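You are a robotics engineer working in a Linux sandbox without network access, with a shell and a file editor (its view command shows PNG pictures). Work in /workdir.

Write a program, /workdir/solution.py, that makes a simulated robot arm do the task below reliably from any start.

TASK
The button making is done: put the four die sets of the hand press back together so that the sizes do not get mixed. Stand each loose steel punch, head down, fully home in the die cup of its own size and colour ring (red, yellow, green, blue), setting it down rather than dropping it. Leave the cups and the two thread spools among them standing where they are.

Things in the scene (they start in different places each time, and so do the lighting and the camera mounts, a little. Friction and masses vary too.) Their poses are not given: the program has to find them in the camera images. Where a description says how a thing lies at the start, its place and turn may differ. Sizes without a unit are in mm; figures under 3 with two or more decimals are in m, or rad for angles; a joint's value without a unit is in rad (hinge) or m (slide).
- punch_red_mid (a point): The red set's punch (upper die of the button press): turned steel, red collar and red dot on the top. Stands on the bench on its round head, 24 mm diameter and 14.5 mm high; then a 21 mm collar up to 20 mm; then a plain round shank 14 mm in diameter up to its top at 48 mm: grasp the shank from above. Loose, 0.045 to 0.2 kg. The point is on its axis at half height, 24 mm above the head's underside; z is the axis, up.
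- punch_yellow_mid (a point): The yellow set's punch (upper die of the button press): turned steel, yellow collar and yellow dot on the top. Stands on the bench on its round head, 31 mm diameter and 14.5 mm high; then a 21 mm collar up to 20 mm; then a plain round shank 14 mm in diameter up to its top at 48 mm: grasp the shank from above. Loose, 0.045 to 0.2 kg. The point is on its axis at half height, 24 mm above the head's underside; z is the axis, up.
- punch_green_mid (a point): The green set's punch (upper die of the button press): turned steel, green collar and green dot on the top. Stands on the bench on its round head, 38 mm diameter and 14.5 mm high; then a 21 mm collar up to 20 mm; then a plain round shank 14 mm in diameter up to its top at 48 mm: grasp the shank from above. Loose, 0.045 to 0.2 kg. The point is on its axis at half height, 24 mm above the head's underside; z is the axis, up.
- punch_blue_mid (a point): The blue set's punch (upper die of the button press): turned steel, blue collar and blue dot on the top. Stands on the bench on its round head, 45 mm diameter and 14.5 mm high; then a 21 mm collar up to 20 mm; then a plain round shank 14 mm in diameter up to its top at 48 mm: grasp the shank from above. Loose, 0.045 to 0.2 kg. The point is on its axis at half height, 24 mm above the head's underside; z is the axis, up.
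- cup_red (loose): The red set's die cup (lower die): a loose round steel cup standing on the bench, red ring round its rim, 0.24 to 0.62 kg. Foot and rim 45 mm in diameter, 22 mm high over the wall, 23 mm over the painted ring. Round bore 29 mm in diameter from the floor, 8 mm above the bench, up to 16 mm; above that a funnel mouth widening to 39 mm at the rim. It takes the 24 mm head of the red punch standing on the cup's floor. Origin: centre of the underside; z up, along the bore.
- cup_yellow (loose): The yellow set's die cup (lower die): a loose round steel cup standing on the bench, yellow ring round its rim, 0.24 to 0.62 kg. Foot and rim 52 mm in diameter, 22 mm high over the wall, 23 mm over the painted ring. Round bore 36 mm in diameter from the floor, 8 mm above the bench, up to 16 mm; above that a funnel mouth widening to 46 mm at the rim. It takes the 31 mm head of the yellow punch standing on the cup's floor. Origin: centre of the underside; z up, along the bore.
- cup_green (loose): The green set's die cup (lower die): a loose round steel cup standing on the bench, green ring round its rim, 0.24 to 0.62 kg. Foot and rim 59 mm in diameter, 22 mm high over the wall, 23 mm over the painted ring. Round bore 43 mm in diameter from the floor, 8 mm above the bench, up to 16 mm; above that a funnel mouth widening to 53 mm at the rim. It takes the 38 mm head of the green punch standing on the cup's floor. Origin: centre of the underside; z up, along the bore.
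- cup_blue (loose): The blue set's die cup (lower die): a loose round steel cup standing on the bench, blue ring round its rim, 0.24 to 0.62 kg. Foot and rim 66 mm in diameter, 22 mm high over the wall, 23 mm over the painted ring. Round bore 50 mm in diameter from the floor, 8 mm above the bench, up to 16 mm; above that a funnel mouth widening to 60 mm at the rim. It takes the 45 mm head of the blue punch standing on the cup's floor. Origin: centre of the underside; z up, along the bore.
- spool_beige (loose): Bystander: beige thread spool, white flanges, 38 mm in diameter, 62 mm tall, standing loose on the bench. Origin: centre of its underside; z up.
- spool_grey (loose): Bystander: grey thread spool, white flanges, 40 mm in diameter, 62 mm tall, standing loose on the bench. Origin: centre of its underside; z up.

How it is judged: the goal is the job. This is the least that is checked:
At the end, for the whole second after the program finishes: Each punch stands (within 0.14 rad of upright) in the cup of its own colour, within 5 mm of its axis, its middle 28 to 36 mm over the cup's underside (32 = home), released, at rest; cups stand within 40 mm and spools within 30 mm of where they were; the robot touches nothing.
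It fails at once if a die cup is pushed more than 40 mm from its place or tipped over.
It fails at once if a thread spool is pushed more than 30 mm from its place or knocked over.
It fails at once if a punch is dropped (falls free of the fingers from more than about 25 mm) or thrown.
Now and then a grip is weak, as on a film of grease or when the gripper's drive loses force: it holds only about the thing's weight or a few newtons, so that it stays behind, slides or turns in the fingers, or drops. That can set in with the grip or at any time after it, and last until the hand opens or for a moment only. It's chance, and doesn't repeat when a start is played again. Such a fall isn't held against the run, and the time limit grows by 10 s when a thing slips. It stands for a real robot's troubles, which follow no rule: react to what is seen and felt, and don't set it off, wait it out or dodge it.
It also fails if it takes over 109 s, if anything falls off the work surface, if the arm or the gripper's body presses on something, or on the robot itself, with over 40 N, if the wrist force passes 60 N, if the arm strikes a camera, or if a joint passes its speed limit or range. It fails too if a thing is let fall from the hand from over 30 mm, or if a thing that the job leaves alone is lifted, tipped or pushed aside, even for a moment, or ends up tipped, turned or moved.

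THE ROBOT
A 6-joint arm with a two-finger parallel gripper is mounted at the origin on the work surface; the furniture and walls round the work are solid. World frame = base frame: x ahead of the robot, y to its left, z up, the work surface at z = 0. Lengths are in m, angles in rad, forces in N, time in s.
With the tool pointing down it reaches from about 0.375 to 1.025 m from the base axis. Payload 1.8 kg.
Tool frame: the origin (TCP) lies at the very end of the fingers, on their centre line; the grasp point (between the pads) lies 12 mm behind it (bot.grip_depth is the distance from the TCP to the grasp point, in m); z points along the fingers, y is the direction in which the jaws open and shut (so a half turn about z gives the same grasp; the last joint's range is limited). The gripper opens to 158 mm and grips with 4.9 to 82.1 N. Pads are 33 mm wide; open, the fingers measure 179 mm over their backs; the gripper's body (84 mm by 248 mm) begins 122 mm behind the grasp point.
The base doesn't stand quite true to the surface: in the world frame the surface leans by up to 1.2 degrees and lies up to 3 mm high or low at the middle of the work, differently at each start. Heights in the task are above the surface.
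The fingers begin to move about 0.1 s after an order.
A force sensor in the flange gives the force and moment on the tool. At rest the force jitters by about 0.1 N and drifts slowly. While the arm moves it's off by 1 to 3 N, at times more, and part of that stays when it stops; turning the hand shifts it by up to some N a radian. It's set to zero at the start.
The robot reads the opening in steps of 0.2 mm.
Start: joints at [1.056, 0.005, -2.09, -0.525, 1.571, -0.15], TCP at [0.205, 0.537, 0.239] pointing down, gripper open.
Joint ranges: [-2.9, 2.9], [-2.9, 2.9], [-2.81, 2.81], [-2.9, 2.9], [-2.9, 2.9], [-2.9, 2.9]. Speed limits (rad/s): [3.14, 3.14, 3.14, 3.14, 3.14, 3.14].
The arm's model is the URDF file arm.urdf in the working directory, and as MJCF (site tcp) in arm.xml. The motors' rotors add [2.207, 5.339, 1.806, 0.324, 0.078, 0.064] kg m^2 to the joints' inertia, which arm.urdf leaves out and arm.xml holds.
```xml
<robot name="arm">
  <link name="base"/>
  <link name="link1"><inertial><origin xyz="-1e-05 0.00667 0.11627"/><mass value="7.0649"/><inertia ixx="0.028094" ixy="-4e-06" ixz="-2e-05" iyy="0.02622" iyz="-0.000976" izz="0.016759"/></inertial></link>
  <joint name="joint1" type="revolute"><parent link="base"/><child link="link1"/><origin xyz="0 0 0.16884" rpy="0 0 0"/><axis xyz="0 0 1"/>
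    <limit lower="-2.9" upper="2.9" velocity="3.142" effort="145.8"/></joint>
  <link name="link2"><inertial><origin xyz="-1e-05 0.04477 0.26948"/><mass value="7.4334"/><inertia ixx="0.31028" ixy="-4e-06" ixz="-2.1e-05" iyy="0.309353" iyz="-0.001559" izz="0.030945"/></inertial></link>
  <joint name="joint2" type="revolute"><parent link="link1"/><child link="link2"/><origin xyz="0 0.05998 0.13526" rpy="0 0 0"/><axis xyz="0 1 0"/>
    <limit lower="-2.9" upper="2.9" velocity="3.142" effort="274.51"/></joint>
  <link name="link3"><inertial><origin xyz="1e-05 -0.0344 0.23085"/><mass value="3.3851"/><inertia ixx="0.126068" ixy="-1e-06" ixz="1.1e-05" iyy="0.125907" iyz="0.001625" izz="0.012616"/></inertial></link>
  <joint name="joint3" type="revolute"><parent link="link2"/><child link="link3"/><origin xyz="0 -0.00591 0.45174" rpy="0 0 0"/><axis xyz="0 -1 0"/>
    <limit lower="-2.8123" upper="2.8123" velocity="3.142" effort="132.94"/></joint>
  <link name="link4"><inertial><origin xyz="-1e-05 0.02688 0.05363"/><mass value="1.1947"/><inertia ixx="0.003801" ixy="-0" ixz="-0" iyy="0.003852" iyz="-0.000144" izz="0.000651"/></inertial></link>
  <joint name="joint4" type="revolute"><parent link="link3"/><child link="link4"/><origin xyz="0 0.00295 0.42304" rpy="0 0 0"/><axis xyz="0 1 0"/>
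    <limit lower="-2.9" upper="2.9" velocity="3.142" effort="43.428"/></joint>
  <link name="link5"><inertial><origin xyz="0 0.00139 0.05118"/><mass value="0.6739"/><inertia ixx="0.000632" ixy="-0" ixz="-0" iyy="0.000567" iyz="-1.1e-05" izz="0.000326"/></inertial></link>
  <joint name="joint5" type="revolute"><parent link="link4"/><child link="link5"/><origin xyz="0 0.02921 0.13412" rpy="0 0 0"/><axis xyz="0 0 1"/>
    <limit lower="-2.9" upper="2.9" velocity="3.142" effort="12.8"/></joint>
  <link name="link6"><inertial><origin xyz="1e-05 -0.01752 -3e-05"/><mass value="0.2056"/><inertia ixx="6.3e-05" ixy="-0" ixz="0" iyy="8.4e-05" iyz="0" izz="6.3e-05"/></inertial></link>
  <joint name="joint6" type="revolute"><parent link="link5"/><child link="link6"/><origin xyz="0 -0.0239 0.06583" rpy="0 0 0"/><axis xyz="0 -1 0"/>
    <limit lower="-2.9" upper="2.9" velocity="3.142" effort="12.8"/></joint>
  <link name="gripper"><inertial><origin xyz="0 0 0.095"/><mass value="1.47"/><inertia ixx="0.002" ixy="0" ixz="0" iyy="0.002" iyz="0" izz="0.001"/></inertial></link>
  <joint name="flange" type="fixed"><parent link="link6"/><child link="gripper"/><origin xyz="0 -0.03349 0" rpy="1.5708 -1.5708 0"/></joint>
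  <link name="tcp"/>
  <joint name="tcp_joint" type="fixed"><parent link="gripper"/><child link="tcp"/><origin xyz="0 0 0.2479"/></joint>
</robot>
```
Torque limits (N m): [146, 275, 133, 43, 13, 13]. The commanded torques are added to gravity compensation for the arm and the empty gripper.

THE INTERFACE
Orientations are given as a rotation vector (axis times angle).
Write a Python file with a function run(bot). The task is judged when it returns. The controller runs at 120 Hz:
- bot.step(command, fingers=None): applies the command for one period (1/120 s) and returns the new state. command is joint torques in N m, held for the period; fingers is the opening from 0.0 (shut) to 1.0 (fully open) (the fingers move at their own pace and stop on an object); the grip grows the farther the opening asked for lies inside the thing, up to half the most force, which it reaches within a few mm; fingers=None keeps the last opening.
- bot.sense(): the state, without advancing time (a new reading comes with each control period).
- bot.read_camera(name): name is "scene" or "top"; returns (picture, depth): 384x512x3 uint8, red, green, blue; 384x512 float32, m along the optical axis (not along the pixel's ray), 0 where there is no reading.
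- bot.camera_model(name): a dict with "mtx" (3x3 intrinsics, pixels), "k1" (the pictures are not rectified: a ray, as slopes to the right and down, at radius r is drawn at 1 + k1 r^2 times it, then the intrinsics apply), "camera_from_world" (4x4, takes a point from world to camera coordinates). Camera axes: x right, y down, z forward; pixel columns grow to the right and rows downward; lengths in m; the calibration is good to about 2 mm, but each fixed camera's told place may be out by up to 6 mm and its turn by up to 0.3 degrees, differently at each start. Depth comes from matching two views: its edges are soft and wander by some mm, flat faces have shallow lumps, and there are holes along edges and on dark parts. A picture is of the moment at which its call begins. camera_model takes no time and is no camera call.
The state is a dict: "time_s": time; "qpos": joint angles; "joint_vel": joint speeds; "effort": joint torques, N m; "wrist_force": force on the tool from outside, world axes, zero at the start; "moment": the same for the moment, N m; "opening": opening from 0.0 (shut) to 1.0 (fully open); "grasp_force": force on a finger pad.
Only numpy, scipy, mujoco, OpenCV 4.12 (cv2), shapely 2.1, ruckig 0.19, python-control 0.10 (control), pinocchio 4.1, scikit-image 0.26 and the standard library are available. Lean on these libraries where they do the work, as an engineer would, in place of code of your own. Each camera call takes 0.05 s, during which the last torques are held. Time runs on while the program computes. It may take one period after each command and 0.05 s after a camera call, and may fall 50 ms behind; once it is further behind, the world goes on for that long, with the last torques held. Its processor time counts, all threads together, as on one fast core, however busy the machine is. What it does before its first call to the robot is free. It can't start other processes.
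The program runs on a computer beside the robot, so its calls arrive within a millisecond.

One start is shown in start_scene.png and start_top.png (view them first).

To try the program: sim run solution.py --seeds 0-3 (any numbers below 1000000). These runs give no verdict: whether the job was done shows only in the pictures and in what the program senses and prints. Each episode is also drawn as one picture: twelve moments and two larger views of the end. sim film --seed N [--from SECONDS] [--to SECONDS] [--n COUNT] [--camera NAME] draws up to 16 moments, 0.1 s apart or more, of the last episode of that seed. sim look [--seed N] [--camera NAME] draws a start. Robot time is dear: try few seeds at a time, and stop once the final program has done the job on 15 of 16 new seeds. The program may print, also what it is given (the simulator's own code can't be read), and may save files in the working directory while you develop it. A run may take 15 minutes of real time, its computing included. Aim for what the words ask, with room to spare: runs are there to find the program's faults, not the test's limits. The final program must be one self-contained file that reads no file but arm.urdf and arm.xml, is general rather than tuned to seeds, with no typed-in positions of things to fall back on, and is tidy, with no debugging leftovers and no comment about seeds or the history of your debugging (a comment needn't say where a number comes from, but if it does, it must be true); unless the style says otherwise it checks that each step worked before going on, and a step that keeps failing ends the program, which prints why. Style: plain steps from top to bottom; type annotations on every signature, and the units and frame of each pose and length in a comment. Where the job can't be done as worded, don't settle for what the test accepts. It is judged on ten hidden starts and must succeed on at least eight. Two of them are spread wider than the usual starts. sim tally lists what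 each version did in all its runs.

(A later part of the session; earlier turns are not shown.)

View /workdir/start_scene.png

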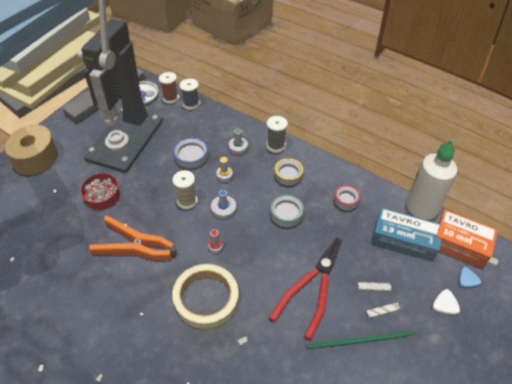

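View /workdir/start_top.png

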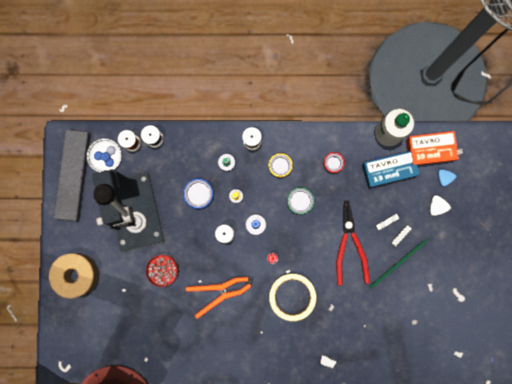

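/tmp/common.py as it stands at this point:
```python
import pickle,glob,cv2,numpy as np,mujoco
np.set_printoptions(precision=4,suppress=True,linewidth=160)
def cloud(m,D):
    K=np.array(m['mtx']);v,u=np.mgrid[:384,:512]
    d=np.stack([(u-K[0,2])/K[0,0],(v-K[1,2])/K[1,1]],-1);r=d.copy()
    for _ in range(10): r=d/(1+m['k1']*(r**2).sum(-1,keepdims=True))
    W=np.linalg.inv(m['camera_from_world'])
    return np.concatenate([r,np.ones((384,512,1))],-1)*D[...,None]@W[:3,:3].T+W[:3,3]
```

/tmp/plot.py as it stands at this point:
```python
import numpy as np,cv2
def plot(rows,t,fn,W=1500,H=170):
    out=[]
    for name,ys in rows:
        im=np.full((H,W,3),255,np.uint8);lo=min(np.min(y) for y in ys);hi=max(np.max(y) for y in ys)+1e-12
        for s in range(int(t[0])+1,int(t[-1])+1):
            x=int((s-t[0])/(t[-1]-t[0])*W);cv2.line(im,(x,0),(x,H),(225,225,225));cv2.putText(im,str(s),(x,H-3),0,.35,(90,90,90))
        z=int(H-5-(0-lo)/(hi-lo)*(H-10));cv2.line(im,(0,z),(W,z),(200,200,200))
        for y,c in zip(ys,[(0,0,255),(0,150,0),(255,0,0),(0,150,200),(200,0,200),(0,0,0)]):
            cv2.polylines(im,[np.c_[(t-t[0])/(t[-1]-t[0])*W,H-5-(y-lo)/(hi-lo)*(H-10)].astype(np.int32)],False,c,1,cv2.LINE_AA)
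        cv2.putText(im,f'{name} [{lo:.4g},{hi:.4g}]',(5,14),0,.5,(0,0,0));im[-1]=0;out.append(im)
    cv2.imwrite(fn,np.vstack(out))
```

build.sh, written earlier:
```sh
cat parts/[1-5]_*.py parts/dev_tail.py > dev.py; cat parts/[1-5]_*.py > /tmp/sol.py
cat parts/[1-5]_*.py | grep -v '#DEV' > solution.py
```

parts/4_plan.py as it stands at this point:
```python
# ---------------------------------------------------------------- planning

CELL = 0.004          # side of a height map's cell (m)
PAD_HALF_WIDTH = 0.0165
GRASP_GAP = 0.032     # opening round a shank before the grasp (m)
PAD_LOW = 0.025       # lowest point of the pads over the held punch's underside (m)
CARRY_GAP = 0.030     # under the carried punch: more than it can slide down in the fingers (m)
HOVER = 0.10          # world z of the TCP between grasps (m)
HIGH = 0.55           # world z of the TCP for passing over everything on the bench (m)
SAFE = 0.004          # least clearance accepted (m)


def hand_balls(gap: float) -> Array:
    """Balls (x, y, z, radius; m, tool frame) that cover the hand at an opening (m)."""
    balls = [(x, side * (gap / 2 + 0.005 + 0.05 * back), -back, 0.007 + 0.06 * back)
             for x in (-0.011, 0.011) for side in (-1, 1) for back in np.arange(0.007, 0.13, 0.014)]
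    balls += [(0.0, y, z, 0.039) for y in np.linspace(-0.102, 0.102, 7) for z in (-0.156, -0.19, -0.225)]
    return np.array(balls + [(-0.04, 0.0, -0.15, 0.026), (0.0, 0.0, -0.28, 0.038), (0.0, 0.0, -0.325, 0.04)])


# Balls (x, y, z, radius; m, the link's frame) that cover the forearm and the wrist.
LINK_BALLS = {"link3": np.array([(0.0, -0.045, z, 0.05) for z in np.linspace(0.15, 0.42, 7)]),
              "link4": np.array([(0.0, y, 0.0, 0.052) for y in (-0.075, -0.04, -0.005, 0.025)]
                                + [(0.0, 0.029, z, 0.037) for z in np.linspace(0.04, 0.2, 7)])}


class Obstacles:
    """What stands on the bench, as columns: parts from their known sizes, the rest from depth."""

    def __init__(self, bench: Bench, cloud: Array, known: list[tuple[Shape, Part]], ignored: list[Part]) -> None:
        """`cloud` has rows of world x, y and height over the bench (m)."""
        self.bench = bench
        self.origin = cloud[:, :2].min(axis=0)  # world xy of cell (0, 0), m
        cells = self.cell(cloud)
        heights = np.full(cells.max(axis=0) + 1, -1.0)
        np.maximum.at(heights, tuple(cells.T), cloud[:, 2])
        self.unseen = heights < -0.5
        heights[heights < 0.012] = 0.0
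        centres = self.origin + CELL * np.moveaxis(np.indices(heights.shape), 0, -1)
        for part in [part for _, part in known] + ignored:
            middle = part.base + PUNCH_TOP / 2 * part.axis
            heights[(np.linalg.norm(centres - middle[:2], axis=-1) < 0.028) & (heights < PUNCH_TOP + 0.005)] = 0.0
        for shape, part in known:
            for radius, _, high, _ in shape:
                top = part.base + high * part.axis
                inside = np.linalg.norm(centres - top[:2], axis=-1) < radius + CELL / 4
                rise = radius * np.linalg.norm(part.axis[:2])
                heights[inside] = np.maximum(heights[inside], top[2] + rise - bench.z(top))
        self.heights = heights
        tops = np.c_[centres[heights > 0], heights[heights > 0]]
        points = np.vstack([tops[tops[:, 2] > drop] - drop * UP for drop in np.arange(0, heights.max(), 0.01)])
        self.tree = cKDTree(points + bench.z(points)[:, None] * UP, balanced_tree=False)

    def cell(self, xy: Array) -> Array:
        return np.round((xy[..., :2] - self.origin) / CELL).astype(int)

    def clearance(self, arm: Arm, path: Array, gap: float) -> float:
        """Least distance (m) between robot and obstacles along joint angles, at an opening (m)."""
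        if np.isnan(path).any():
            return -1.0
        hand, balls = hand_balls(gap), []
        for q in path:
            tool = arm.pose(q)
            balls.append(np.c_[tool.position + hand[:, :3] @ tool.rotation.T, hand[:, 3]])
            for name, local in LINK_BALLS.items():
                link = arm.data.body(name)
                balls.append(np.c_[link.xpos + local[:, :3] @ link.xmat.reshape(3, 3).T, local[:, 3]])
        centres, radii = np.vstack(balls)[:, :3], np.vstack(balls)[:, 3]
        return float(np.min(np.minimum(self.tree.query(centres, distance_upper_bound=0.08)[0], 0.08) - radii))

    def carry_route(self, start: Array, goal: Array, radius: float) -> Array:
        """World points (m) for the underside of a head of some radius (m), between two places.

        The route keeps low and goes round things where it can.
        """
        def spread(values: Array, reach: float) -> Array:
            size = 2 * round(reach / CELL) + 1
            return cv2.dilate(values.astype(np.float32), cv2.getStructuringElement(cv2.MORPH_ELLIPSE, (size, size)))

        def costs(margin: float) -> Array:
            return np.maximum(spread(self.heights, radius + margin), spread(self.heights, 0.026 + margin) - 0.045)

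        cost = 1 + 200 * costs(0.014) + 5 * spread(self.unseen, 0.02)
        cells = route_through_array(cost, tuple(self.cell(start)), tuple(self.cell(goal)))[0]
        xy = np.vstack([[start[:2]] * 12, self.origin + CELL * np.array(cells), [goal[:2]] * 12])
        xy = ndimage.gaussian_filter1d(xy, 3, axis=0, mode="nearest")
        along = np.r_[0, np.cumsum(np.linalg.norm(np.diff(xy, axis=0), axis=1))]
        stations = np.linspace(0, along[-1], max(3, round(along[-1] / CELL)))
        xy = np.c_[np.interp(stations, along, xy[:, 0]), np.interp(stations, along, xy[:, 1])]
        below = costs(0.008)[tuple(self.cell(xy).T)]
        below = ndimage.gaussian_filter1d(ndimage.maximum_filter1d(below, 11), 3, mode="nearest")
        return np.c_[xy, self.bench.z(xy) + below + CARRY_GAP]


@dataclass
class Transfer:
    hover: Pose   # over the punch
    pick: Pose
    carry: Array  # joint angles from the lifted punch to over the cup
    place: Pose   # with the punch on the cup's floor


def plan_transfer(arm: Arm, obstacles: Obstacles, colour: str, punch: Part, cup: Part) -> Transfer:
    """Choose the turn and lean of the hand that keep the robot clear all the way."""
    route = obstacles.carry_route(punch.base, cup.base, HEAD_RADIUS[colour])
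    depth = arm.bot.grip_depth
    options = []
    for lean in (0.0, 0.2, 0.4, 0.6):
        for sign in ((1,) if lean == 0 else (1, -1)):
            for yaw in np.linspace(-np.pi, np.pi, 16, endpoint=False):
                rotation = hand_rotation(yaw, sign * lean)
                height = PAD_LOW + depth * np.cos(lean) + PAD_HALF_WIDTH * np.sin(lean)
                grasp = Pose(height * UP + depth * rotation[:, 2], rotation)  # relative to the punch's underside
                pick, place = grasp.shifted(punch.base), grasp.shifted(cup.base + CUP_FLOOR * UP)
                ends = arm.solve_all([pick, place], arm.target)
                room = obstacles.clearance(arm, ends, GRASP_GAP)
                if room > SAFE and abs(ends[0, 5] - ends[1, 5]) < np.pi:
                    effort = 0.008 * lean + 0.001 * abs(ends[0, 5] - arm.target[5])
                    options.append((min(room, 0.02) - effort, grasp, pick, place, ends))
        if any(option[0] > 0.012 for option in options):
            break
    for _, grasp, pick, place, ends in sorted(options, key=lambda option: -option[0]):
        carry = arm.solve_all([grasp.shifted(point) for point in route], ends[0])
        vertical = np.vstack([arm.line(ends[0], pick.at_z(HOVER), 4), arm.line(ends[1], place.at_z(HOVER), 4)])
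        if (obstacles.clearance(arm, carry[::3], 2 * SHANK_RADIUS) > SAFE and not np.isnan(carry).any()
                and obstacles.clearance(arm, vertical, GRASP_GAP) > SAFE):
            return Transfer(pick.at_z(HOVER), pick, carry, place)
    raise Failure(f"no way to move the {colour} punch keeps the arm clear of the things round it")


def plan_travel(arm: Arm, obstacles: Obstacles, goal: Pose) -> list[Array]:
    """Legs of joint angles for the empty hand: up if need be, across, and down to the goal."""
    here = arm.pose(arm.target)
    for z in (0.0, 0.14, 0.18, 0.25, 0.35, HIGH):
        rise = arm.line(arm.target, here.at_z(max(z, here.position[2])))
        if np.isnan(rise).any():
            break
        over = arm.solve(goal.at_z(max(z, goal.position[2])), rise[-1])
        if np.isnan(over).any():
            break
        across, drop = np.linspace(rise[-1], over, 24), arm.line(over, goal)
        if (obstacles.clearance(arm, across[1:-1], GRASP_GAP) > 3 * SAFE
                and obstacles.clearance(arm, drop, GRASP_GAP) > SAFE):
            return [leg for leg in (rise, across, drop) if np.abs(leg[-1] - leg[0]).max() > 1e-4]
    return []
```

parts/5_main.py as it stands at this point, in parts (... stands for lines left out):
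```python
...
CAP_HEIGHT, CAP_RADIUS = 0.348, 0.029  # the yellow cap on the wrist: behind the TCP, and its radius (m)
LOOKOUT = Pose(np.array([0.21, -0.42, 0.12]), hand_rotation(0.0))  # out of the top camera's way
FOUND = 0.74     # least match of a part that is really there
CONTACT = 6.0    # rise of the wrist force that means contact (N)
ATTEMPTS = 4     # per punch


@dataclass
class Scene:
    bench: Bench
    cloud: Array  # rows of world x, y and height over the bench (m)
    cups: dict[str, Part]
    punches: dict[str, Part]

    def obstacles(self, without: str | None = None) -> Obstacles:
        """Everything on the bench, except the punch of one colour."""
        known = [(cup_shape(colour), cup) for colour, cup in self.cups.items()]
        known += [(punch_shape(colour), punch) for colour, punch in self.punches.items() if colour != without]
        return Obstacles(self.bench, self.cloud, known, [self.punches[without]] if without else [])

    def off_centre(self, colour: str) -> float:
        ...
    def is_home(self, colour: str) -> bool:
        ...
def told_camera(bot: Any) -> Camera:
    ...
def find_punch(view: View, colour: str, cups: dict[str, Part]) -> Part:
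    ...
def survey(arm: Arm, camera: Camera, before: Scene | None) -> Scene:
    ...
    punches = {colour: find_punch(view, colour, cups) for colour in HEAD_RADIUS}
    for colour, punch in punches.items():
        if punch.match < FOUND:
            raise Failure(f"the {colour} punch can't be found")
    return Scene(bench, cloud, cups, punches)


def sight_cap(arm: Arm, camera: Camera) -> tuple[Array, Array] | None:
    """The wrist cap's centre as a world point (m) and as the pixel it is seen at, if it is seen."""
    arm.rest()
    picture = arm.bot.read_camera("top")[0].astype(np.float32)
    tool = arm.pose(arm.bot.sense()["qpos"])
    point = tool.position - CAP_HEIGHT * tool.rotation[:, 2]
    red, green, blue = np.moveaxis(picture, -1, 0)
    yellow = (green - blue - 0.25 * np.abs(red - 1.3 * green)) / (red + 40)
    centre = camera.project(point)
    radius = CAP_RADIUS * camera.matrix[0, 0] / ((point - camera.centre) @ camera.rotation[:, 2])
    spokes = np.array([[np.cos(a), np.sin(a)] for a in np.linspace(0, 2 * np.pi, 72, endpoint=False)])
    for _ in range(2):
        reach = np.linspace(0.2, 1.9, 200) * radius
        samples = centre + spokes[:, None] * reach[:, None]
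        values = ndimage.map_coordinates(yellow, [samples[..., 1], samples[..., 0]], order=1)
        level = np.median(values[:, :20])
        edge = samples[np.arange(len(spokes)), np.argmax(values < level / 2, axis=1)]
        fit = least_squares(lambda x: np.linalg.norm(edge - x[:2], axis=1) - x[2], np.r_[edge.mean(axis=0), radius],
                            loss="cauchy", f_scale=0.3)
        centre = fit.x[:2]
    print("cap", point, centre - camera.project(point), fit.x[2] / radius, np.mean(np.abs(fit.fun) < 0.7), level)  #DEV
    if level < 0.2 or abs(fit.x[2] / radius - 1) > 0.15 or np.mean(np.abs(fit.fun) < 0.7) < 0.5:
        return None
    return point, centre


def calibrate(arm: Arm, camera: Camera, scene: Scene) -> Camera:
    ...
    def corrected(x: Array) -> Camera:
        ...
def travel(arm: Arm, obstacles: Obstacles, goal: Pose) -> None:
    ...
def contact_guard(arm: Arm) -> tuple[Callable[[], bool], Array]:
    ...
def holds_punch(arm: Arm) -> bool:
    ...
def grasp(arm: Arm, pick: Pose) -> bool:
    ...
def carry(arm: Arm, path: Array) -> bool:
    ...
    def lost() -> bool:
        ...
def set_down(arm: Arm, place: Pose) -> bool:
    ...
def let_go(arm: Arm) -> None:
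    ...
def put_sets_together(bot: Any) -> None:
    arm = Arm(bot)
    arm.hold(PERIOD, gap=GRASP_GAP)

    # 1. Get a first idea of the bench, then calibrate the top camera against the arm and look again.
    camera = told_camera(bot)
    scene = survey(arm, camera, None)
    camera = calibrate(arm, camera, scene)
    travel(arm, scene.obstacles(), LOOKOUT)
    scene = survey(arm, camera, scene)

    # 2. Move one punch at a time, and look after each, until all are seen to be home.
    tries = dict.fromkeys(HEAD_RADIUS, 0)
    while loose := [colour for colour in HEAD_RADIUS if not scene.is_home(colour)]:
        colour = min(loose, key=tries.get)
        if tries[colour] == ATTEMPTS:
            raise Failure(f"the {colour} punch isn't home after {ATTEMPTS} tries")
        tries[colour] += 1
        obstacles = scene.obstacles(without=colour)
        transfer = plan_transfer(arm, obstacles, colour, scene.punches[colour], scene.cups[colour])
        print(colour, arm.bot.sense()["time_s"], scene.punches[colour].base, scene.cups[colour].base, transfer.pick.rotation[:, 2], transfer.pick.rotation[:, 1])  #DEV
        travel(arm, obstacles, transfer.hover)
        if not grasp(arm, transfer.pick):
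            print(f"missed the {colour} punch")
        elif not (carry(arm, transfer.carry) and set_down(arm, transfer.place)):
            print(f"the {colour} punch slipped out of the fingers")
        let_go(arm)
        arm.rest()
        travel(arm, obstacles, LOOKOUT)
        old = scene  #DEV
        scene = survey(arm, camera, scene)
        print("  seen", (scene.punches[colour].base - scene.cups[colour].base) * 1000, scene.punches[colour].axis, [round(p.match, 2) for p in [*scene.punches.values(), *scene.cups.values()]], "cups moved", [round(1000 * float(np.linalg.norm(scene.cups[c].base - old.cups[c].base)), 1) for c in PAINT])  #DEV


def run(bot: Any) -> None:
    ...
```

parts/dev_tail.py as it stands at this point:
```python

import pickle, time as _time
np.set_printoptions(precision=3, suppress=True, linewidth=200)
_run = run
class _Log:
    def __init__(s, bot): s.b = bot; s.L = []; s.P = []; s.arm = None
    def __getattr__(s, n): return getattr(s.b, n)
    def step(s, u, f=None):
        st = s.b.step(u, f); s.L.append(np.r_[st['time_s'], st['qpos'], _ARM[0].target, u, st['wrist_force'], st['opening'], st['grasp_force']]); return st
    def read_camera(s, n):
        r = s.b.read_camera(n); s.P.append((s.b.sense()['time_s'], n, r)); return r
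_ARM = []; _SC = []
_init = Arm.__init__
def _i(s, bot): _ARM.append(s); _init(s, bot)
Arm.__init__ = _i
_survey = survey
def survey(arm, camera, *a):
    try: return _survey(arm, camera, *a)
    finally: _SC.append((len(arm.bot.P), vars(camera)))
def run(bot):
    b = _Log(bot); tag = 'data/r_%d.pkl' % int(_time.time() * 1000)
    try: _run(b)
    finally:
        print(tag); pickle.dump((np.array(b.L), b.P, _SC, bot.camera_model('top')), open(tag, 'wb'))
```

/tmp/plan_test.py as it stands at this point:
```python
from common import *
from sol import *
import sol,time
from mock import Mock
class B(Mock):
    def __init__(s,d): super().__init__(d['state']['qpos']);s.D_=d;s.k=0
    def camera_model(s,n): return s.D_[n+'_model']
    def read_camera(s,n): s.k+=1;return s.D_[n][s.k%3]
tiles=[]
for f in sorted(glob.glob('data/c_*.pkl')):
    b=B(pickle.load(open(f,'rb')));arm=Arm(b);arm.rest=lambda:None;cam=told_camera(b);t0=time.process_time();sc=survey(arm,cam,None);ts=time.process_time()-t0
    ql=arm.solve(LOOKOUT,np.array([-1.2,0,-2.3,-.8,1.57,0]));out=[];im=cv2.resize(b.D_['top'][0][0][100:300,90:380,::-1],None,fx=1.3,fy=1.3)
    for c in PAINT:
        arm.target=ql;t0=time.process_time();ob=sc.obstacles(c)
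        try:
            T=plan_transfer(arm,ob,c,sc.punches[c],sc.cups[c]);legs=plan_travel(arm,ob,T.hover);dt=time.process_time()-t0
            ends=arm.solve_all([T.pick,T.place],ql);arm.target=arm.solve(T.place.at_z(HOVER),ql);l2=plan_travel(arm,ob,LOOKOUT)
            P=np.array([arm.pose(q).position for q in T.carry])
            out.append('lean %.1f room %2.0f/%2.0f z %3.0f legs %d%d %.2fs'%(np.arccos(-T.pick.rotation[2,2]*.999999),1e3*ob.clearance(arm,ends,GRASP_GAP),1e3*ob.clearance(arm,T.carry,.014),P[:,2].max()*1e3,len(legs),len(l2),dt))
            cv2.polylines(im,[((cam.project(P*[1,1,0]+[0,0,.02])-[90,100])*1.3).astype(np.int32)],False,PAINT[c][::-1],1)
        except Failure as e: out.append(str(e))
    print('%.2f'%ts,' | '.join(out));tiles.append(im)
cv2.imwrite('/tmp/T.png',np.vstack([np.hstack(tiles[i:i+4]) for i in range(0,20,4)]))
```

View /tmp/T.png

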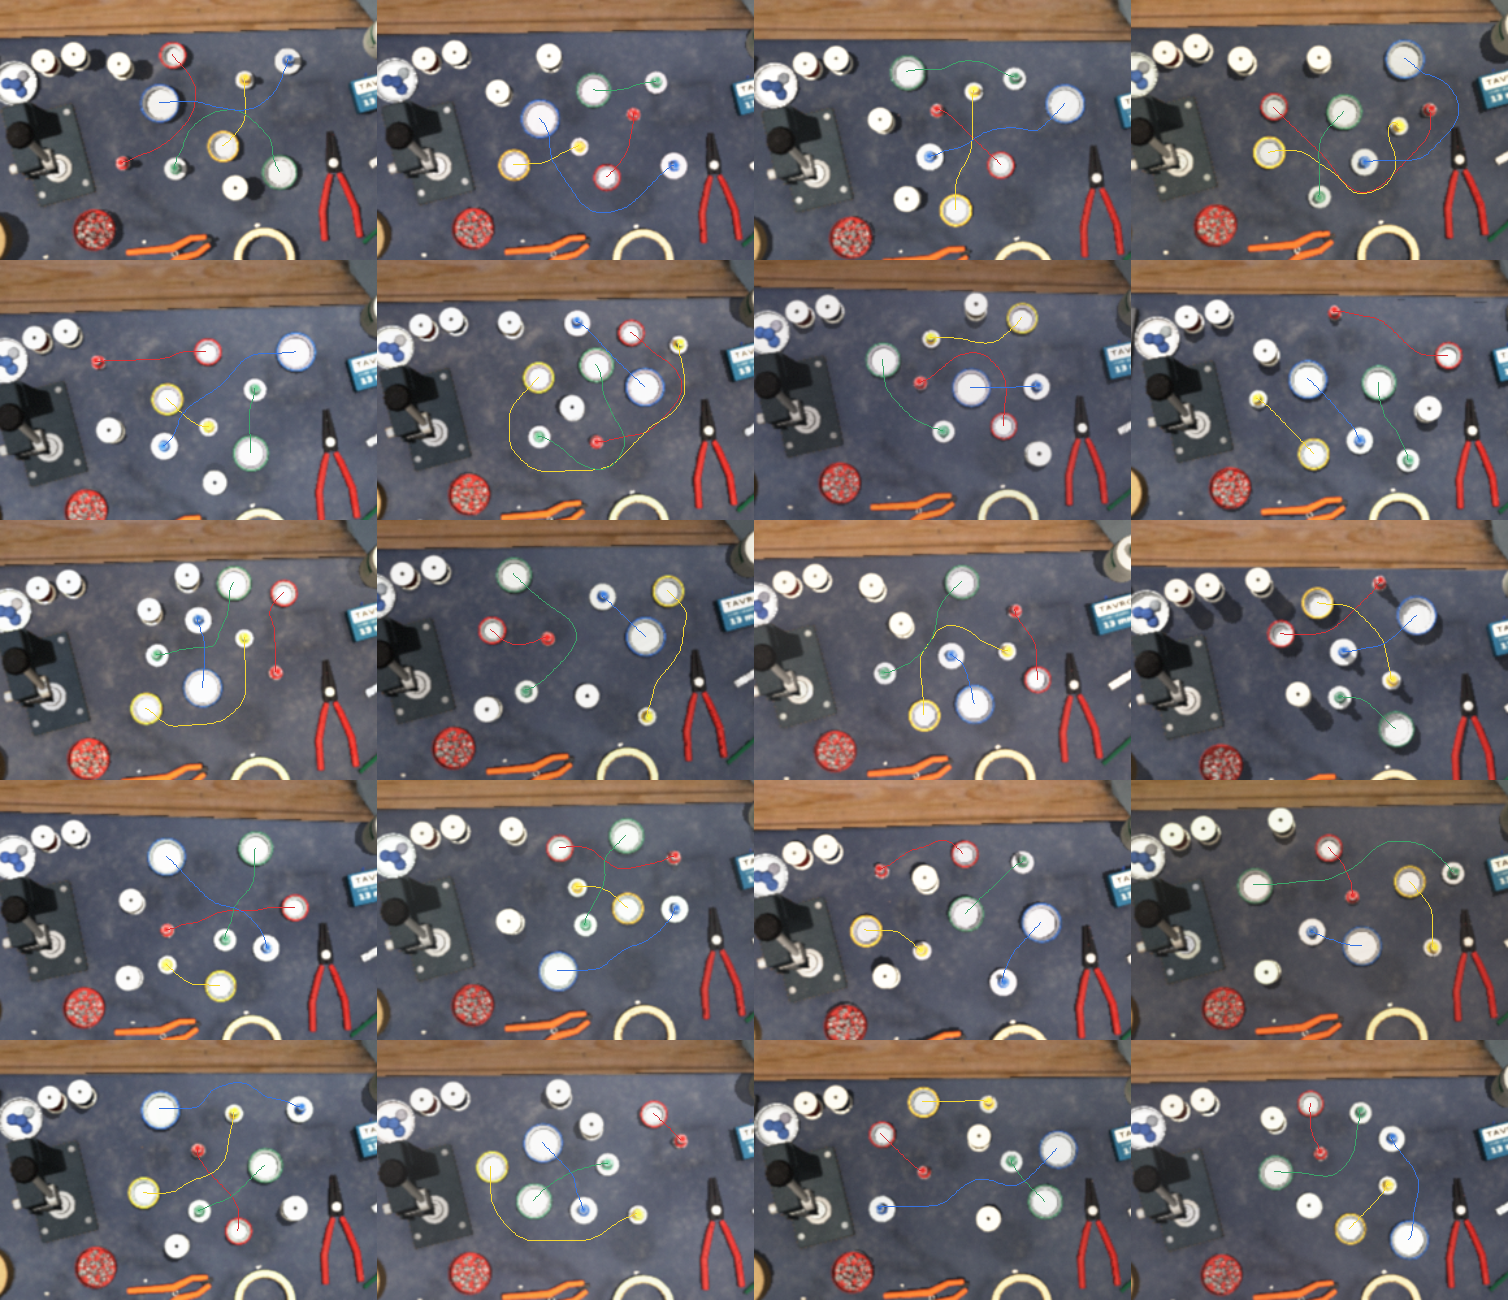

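```bash
cd /workdir; python3 - <<'E'
import re
s=open('parts/4_plan.py').read()
s=s.replace("known: list[tuple[Shape, Part]], ignored: list[Part])","known: list[tuple[Shape, Part]])")
a=s.index("        for part in [part for _, part in known] + ignored:");b=s.index("        for shape, part in known:")
s=s[:a]+s[b:]
s=s.replace('''                room = obstacles.clearance(arm, ends, GRASP_GAP)
                if room > SAFE and abs(ends[0, 5] - ends[1, 5]) < np.pi:
''','''                if obstacles.clearance(arm, ends, GRASP_GAP) > SAFE and abs(ends[0, 5] - ends[1, 5]) < np.pi:
                    off_rim = arm.solve(place.shifted(0.012 * UP), ends[1])  # the cup itself is always close
                    room = obstacles.clearance(arm, np.array([ends[0], off_rim]), GRASP_GAP)
''').replace("option[0] > 0.012","option[0] > 0.014")
open('parts/4_plan.py','w').write(s)
s=open('parts/5_main.py').read()
s=s.replace("    cloud: Array  # rows of world x, y and height over the bench (m)","    clutter: Array  # all but the cups and punches: rows of world x, y and height over the bench (m)")
s=s.replace("Obstacles(self.bench, self.cloud, known, [self.punches[without]] if without else [])","Obstacles(self.bench, self.clutter, known)")
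a=s.index("def survey(");b=s.index("def sight_cap")
s=s[:a]+'''def photograph(arm: Arm) -> tuple[Array, Array]:
    """The top camera's picture and depth (m), each the mean of three."""
    arm.rest()
    pictures, depths = map(np.array, zip(*[arm.bot.read_camera("top") for _ in range(3)]))
    return pictures.mean(axis=0, dtype=np.float32), depths.sum(axis=0) / np.maximum(np.sum(depths > 0, axis=0), 1)


def find_parts(camera: Camera, picture: Array, before: Scene) -> Scene:
    """Find the cups, first where they were before, and then the punches."""
    bare = before.clutter[np.abs(before.clutter[:, 2]) < 0.004][::50]
    pixels = np.round(camera.project(np.c_[bare[:, :2], before.bench.z(bare)])).astype(int)
    pixels = np.clip(pixels, 0, np.array(picture.shape[1::-1]) - 1)
    bench_colour = np.median(picture[pixels[:, 1], pixels[:, 0]], axis=0)
    view = View(camera, before.bench, picture, np.zeros_like(picture) + bench_colour)

    cups = {}
    for colour, radius in HEAD_RADIUS.items():
        shape, cup = cup_shape(colour), before.cups.get(colour)
        if cup:
            cup = view.fit(shape, view.standing(0.0), cup.base[:2], hollow=radius + BORE_PLAY)
        cups[colour] = cup if cup and cup.match > FOUND else view.find_standing(shape)
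    for colour, cup in cups.items():
        corner, patch = window(camera, cup.base, picture)
        view.backdrop[patch] = draw(camera, cup_shape(colour), cup, corner, view.backdrop[patch])[0]
    punches = {colour: find_punch(view, colour, cups) for colour in HEAD_RADIUS}

    for kind, parts in (("cup", cups), ("punch", punches)):
        for colour, part in parts.items():
            if part.match < FOUND:
                raise Failure(f"the {colour} {kind} can't be found")
    return Scene(before.bench, before.clutter, cups, punches)


def survey(camera: Camera, picture: Array, depth: Array) -> Scene:
    """Find the bench, the parts and the clutter in a picture and depth (m) that the arm isn't in."""
    points = camera.cloud(depth)
    sensed = fit_bench(points)
    cloud = np.c_[points[:, :2], points[:, 2] - sensed.z(points)]
    cloud = cloud[cloud[:, 2] > -0.015]
    # Depth gives the bench's lean, but its level is known better: about zero under the camera.
    middle = sensed.under_pixel(camera, camera.matrix[:2, 2], 0.0)
    scene = find_parts(camera, picture, Scene(Bench(sensed.slope, -middle @ sensed.slope), cloud, {}, {}))
    print("sensed level", sensed.z(middle), sensed.slope)  #DEV
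    for colour, radius in HEAD_RADIUS.items():
        for part, reach in ((scene.cups[colour], radius + CUP_WALL), (scene.punches[colour], radius)):
            near = np.linalg.norm(cloud[:, :2] - part.base[:2], axis=1) < reach + 0.01
            cloud[near & (cloud[:, 2] < PUNCH_TOP + 0.004), 2] = 0.0
    return Scene(scene.bench, cloud, scene.cups, scene.punches)


'''+s[b:]
a=s.index("    # 1. Get");b=s.index("    # 2. Move")
s=s[:a]+'''    # 1. Get a first idea of the bench, calibrate the camera against the arm, and read the picture anew.
    camera = told_camera(bot)
    picture, depth = photograph(arm)
    camera = calibrate(arm, camera, survey(camera, picture, depth))
    scene = survey(camera, picture, depth)

'''+s[b:]
s=s.replace("scene = survey(arm, camera, scene)","scene = find_parts(camera, photograph(arm)[0], scene)")
open('parts/5_main.py','w').write(s)
s=open('parts/dev_tail.py').read()
a=s.index("_survey = ");b=s.index("def run(")
s=s[:a]+'''_fp = find_parts
def find_parts(camera, picture, before):
    _SC.append((vars(camera), picture.astype(np.uint8), vars(before.bench), before.clutter[::1 if not _SC else 20], {c: vars(p) for c, p in before.cups.items()}, {c: vars(p) for c, p in before.punches.items()}))
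    return _fp(camera, picture, before)
'''+s[b:]
s=s.replace("s.P.append((s.b.sense()['time_s'], n, r)); ","s.P.append((s.b.sense()['time_s'], n, r[0])); ")
open('parts/dev_tail.py','w').write(s)
E
sh build.sh; sed -i 's/sc=survey(arm,cam,None)/sc=survey(cam,*photograph(arm))/' /tmp/plan_test.py; OMP_NUM_THREADS=1 python3 /tmp/plan_test.py | grep -v sensed; sim run dev.py --seeds 0
```

```text
0.35 lean 0.2 room 11/28 z  83 legs 11 0.09s | lean 0.0 room  9/28 z  78 legs 11 0.05s | lean 0.0 room  9/28 z  76 legs 11 0.06s | lean 0.0 room  9/22 z  80 legs 11 0.06s
0.35 lean 0.0 room 10/28 z  77 legs 11 0.05s | lean 0.0 room  9/28 z  77 legs 11 0.05s | lean 0.0 room  9/28 z  79 legs 11 0.05s | lean 0.0 room  9/15 z  79 legs 11 0.06s
0.35 lean 0.0 room 10/28 z  78 legs 11 0.05s | lean 0.0 room  9/28 z  78 legs 11 0.05s | lean 0.2 room 10/22 z  82 legs 11 0.07s | lean 0.0 room  9/28 z  76 legs 11 0.06s
0.35 lean 0.0 room 10/20 z  78 legs 11 0.06s | lean 0.0 room  9/18 z  79 legs 11 0.06s | lean 0.0 room  9/28 z  78 legs 11 0.05s | lean 0.0 room  9/22 z  76 legs 11 0.06s
0.35 lean 0.4 room 11/23 z  84 legs 11 0.09s | lean 0.0 room  9/28 z  78 legs 11 0.05s | lean 0.0 room  9/28 z  80 legs 11 0.05s | lean 0.0 room  9/28 z  78 legs 11 0.07s
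0.34 lean 0.0 room  9/25 z  77 legs 11 0.06s | lean 0.0 room  9/ 5 z  80 legs 11 0.07s | lean 0.0 room  9/20 z  78 legs 11 0.06s | lean 0.0 room  9/28 z  78 legs 11 0.06s
0.34 lean 0.0 room 10/28 z  79 legs 11 0.06s | lean 0.0 room  9/19 z  77 legs 11 0.05s | lean 0.2 room 10/28 z  81 legs 11 0.08s | lean 0.0 room  9/28 z  78 legs 11 0.05s
0.35 lean 0.0 room  9/28 z  78 legs 11 0.05s | lean 0.0 room  9/22 z  79 legs 11 0.06s | lean 0.0 room  9/28 z  79 legs 11 0.05s | lean 0.0 room  9/22 z  78 legs 11 0.05s
0.34 lean 0.0 room 10/28 z  78 legs 11 0.05s | lean 0.0 room 10/24 z  79 legs 11 0.06s | lean 0.0 room 10/27 z  78 legs 11 0.06s | lean 0.0 room  9/28 z  78 legs 11 0.05s
0.35 lean 0.2 room 11/28 z  85 legs 11 0.08s | lean 0.0 room  9/28 z  77 legs 11 0.06s | lean 0.2 room 11/22 z  85 legs 11 0.08s | lean 0.0 room  9/28 z  78 legs 11 0.05s
0.34 lean 0.0 room 10/23 z  77 legs 11 0.05s | lean 0.0 room  9/23 z  80 legs 11 0.06s | lean 0.0 room  9/26 z  77 legs 11 0.06s | lean 0.0 room  9/28 z  79 legs 11 0.06s
0.34 lean 0.0 room 10/24 z  78 legs 11 0.05s | lean 0.0 room  9/28 z  78 legs 11 0.05s | lean 0.0 room  9/28 z  78 legs 11 0.05s | lean 0.0 room 10/28 z  79 legs 11 0.05s
0.35 lean 0.0 room  9/22 z  79 legs 11 0.05s | lean 0.0 room  9/28 z  76 legs 11 0.05s | lean 0.0 room  9/28 z  80 legs 11 0.05s | lean 0.0 room  9/23 z  79 legs 11 0.06s
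0.34 lean 0.0 room 10/28 z  77 legs 11 0.06s | lean 0.0 room  9/28 z  78 legs 11 0.05s | lean 0.0 room  9/28 z  78 legs 11 0.06s | lean 0.0 room  9/28 z  79 legs 11 0.06s
0.34 lean 0.2 room 11/23 z  82 legs 11 0.07s | lean 0.2 room 10/28 z  80 legs 11 0.08s | lean 0.0 room  9/28 z  78 legs 11 0.06s | lean 0.0 room  9/28 z  79 legs 11 0.05s
0.34 lean 0.0 room 10/28 z  79 legs 11 0.05s | lean 0.0 room  9/28 z  76 legs 11 0.05s | lean 0.2 room 11/28 z  84 legs 11 0.08s | lean 0.0 room  9/28 z  78 legs 11 0.05s
0.34 lean 0.0 room  9/28 z  79 legs 11 0.05s | lean 0.0 room  9/21 z  77 legs 11 0.05s | lean 0.0 room  9/28 z  79 legs 11 0.05s | lean 0.2 room 10/28 z  81 legs 11 0.09s
0.35 lean 0.0 room 10/28 z  76 legs 11 0.04s | lean 0.2 room 11/22 z  84 legs 11 0.08s | lean 0.0 room  9/26 z  80 legs 11 0.05s | lean 0.0 room  9/21 z  79 legs 11 0.05s
0.34 lean 0.2 room 10/25 z  83 legs 11 0.07s | lean 0.2 room 10/28 z  84 legs 11 0.07s | lean 0.0 room  9/28 z  77 legs 11 0.05s | lean 0.0 room  9/27 z  78 legs 11 0.07s
0.34 lean 0.0 room 10/23 z  80 legs 11 0.05s | lean 0.0 room  9/28 z  77 legs 11 0.05s | lean 0.0 room  9/23 z  79 legs 11 0.06s | lean 0.0 room  9/27 z  76 legs 11 0.05s
0.34 lean 0.0 room  9/28 z  76 legs 11 0.04s | lean 0.0 room  9/25 z  78 legs 11 0.05s | lean 0.0 room  9/21 z  78 legs 11 0.06s | lean 0.0 room  9/28 z  80 legs 11 0.05s
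0.34 lean 0.2 room 10/20 z  79 legs 11 0.07s | lean 0.0 room  9/28 z  80 legs 11 0.05s | lean 0.0 room  9/28 z  79 legs 11 0.05s | lean 0.0 room  9/22 z  77 legs 11 0.05s
seed 0: ran (58.83 s, 1.57 s of it while the program computed)
  peaks (forces smoothed over 0.04 s; joint_speed as a share of its limit): {'wrist_N': 10.95, 'joint_speed': 0.51}
  printed:
    sensed level 0.005957715858803254 [0.    0.012]
    cap [ 0.368 -0.303  0.898] [-0.513 -5.654] 0.9851728867141442 0.9305555555555556 0.3835469
    cap [ 0.572 -0.231  0.509] [-0.011 -1.939] 1.0041839503874503 0.8194444444444444 0.4052229
    cap [ 0.572 -0.456  0.507] [-0.507 -1.631] 1.0015567969962027 0.8055555555555556 0.40475583
    cap [ 0.341 -0.456  0.508] [-1.042 -2.501] 1.0073125519581911 0.8472222222222222 0.40246123
    calib [-0.586 -1.709  1.871 -5.015 -0.141  3.119] [-0.007  0.056  0.055 -0.064 -0.143 -0.056  0.099  0.04 ]
    sensed level 0.009329942492388868 [0.002 0.011]
    red 9.55 [ 0.505 -0.241  0.001] [ 0.413 -0.349 -0.001] [-0. -0. -1.] [-0.924 -0.383  0.   ]
    grasp 0.013081935647327085 40.98214639350772 [ 0.086 -0.055  0.134]
    down [-1.052  0.265  7.071] [ 1.411 -1.733  0.297] 0.013081935647327085 40.98562404513359
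      seen [ 1.529 -1.471  7.987] [0. 0. 1.] [np.float32(0.97), np.float32(0.94), np.float32(0.92), np.float32(0.91), np.float32(0.9), np.float32(0.86), np.float32(0.85), np.float32(0.9)] cups moved [0.2, 0.2, 0.1, 0.2]
    yellow 21.4333 [ 0.539 -0.303  0.   ] [ 0.338 -0.274 -0.   ] [ 0. -0. -1.] [ 0.707 -0.707  0.   ]
    grasp 0.013081935647327085 41.03963311761618 [ 0.163 -0.128  0.242]
    down [-0.474  0.581  9.307] [ 1.617 -2.115  0.72 ] 0.013081935647327085 41.04774808511138
      seen [ 0.424 -1.53   7.984] [0. 0. 1.] [np.float32(0.97), np.float32(0.94), np.float32(0.92), np.float32(0.91), np.float32(0.9), np.float32(0.86), np.float32(0.85), np.float32(0.9)] cups moved [0.0, 1.4, 0.0, 0.0]
    green 33.2917 [ 0.561 -0.372 -0.001] [ 0.569 -0.191  0.001] [ 0.184  0.076 -0.98 ] [ 0.383 -0.924  0.   ]
    grasp 0.013081935647327085 40.98708746954799 [ 0.071 -0.029  0.142]
    down [-0.686  0.361  5.302] [ 1.679 -0.634  0.037] 0.013081935647327085 40.98999934270978
      seen [ 2.048 -0.998  7.994] [0. 0. 1.] [np.float32(0.97), np.float32(0.94), np.float32(0.85), np.float32(0.91), np.float32(0.9), np.float32(0.86), np.float32(0.84), np.float32(0.9)] cups moved [0.0, 0.1, 0.4, 0.0]
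    blue 45.3833 [ 0.427 -0.229  0.001] [ 0.517 -0.457 -0.002] [ 0. -0. -1.] [ 0.707 -0.707  0.   ]
    grasp 0.013081935647327085 41.044099275022745 [ 0.178 -0.239  0.182]
    down [0.358 0.946 5.096] [ 0.989 -1.028 -0.019] 0.013081935647327085 41.053443951532245
      seen [ 1.015 -2.129  7.979] [0. 0. 1.] [np.float32(0.97), np.float32(0.94), np.float32(0.85), np.float32(0.96), np.float32(0.9), np.float32(0.86), np.float32(0.84), np.float32(0.9)] cups moved [0.0, 0.0, 0.0, 1.6]
    all four punches are home
    data/r_1799222773927.pkl
seed 0 drawn, picture: /workdir/pics/film_24_0.png
1 run
```

View /workdir/pics/film_24_0.png

```bash
cd /workdir; cat > /tmp/pl.py <<'E'
from common import *
from plot import plot
import sys
f=sys.argv[1] if sys.argv[1]!='-' else sorted(glob.glob('data/r_*'))[-1]
L=pickle.load(open(f,'rb'))[0];L=L[(L[:,0]>float(sys.argv[2]))&(L[:,0]<float(sys.argv[3]))]
m=mujoco.MjModel.from_xml_path('arm.xml');d=mujoco.MjData(m)
def fk(q): d.qpos[:]=q;mujoco.mj_kinematics(m,d);return d.site_xpos[0].copy()
P=np.array([fk(q) for q in L[:,1:7]]);T=np.array([fk(q) for q in L[:,7:13]])
plot([('xy',list(P.T[:2])),('z',[P[:,2]]),('err mm',list(np.clip((P-T).T*1e3,-5,5))),('qerr mrad',list(np.clip((L[:,1:7]-L[:,7:13]).T*1e3,-8,8))),('u',list(L[:,13:19].T)),('F',list(L[:,19:22].T)),('open',[L[:,22]*158]),('gf',[L[:,23]])],L[:,0],'/tmp/a.png')
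E
python3 /tmp/pl.py - 8 34
```

View /tmp/a.png

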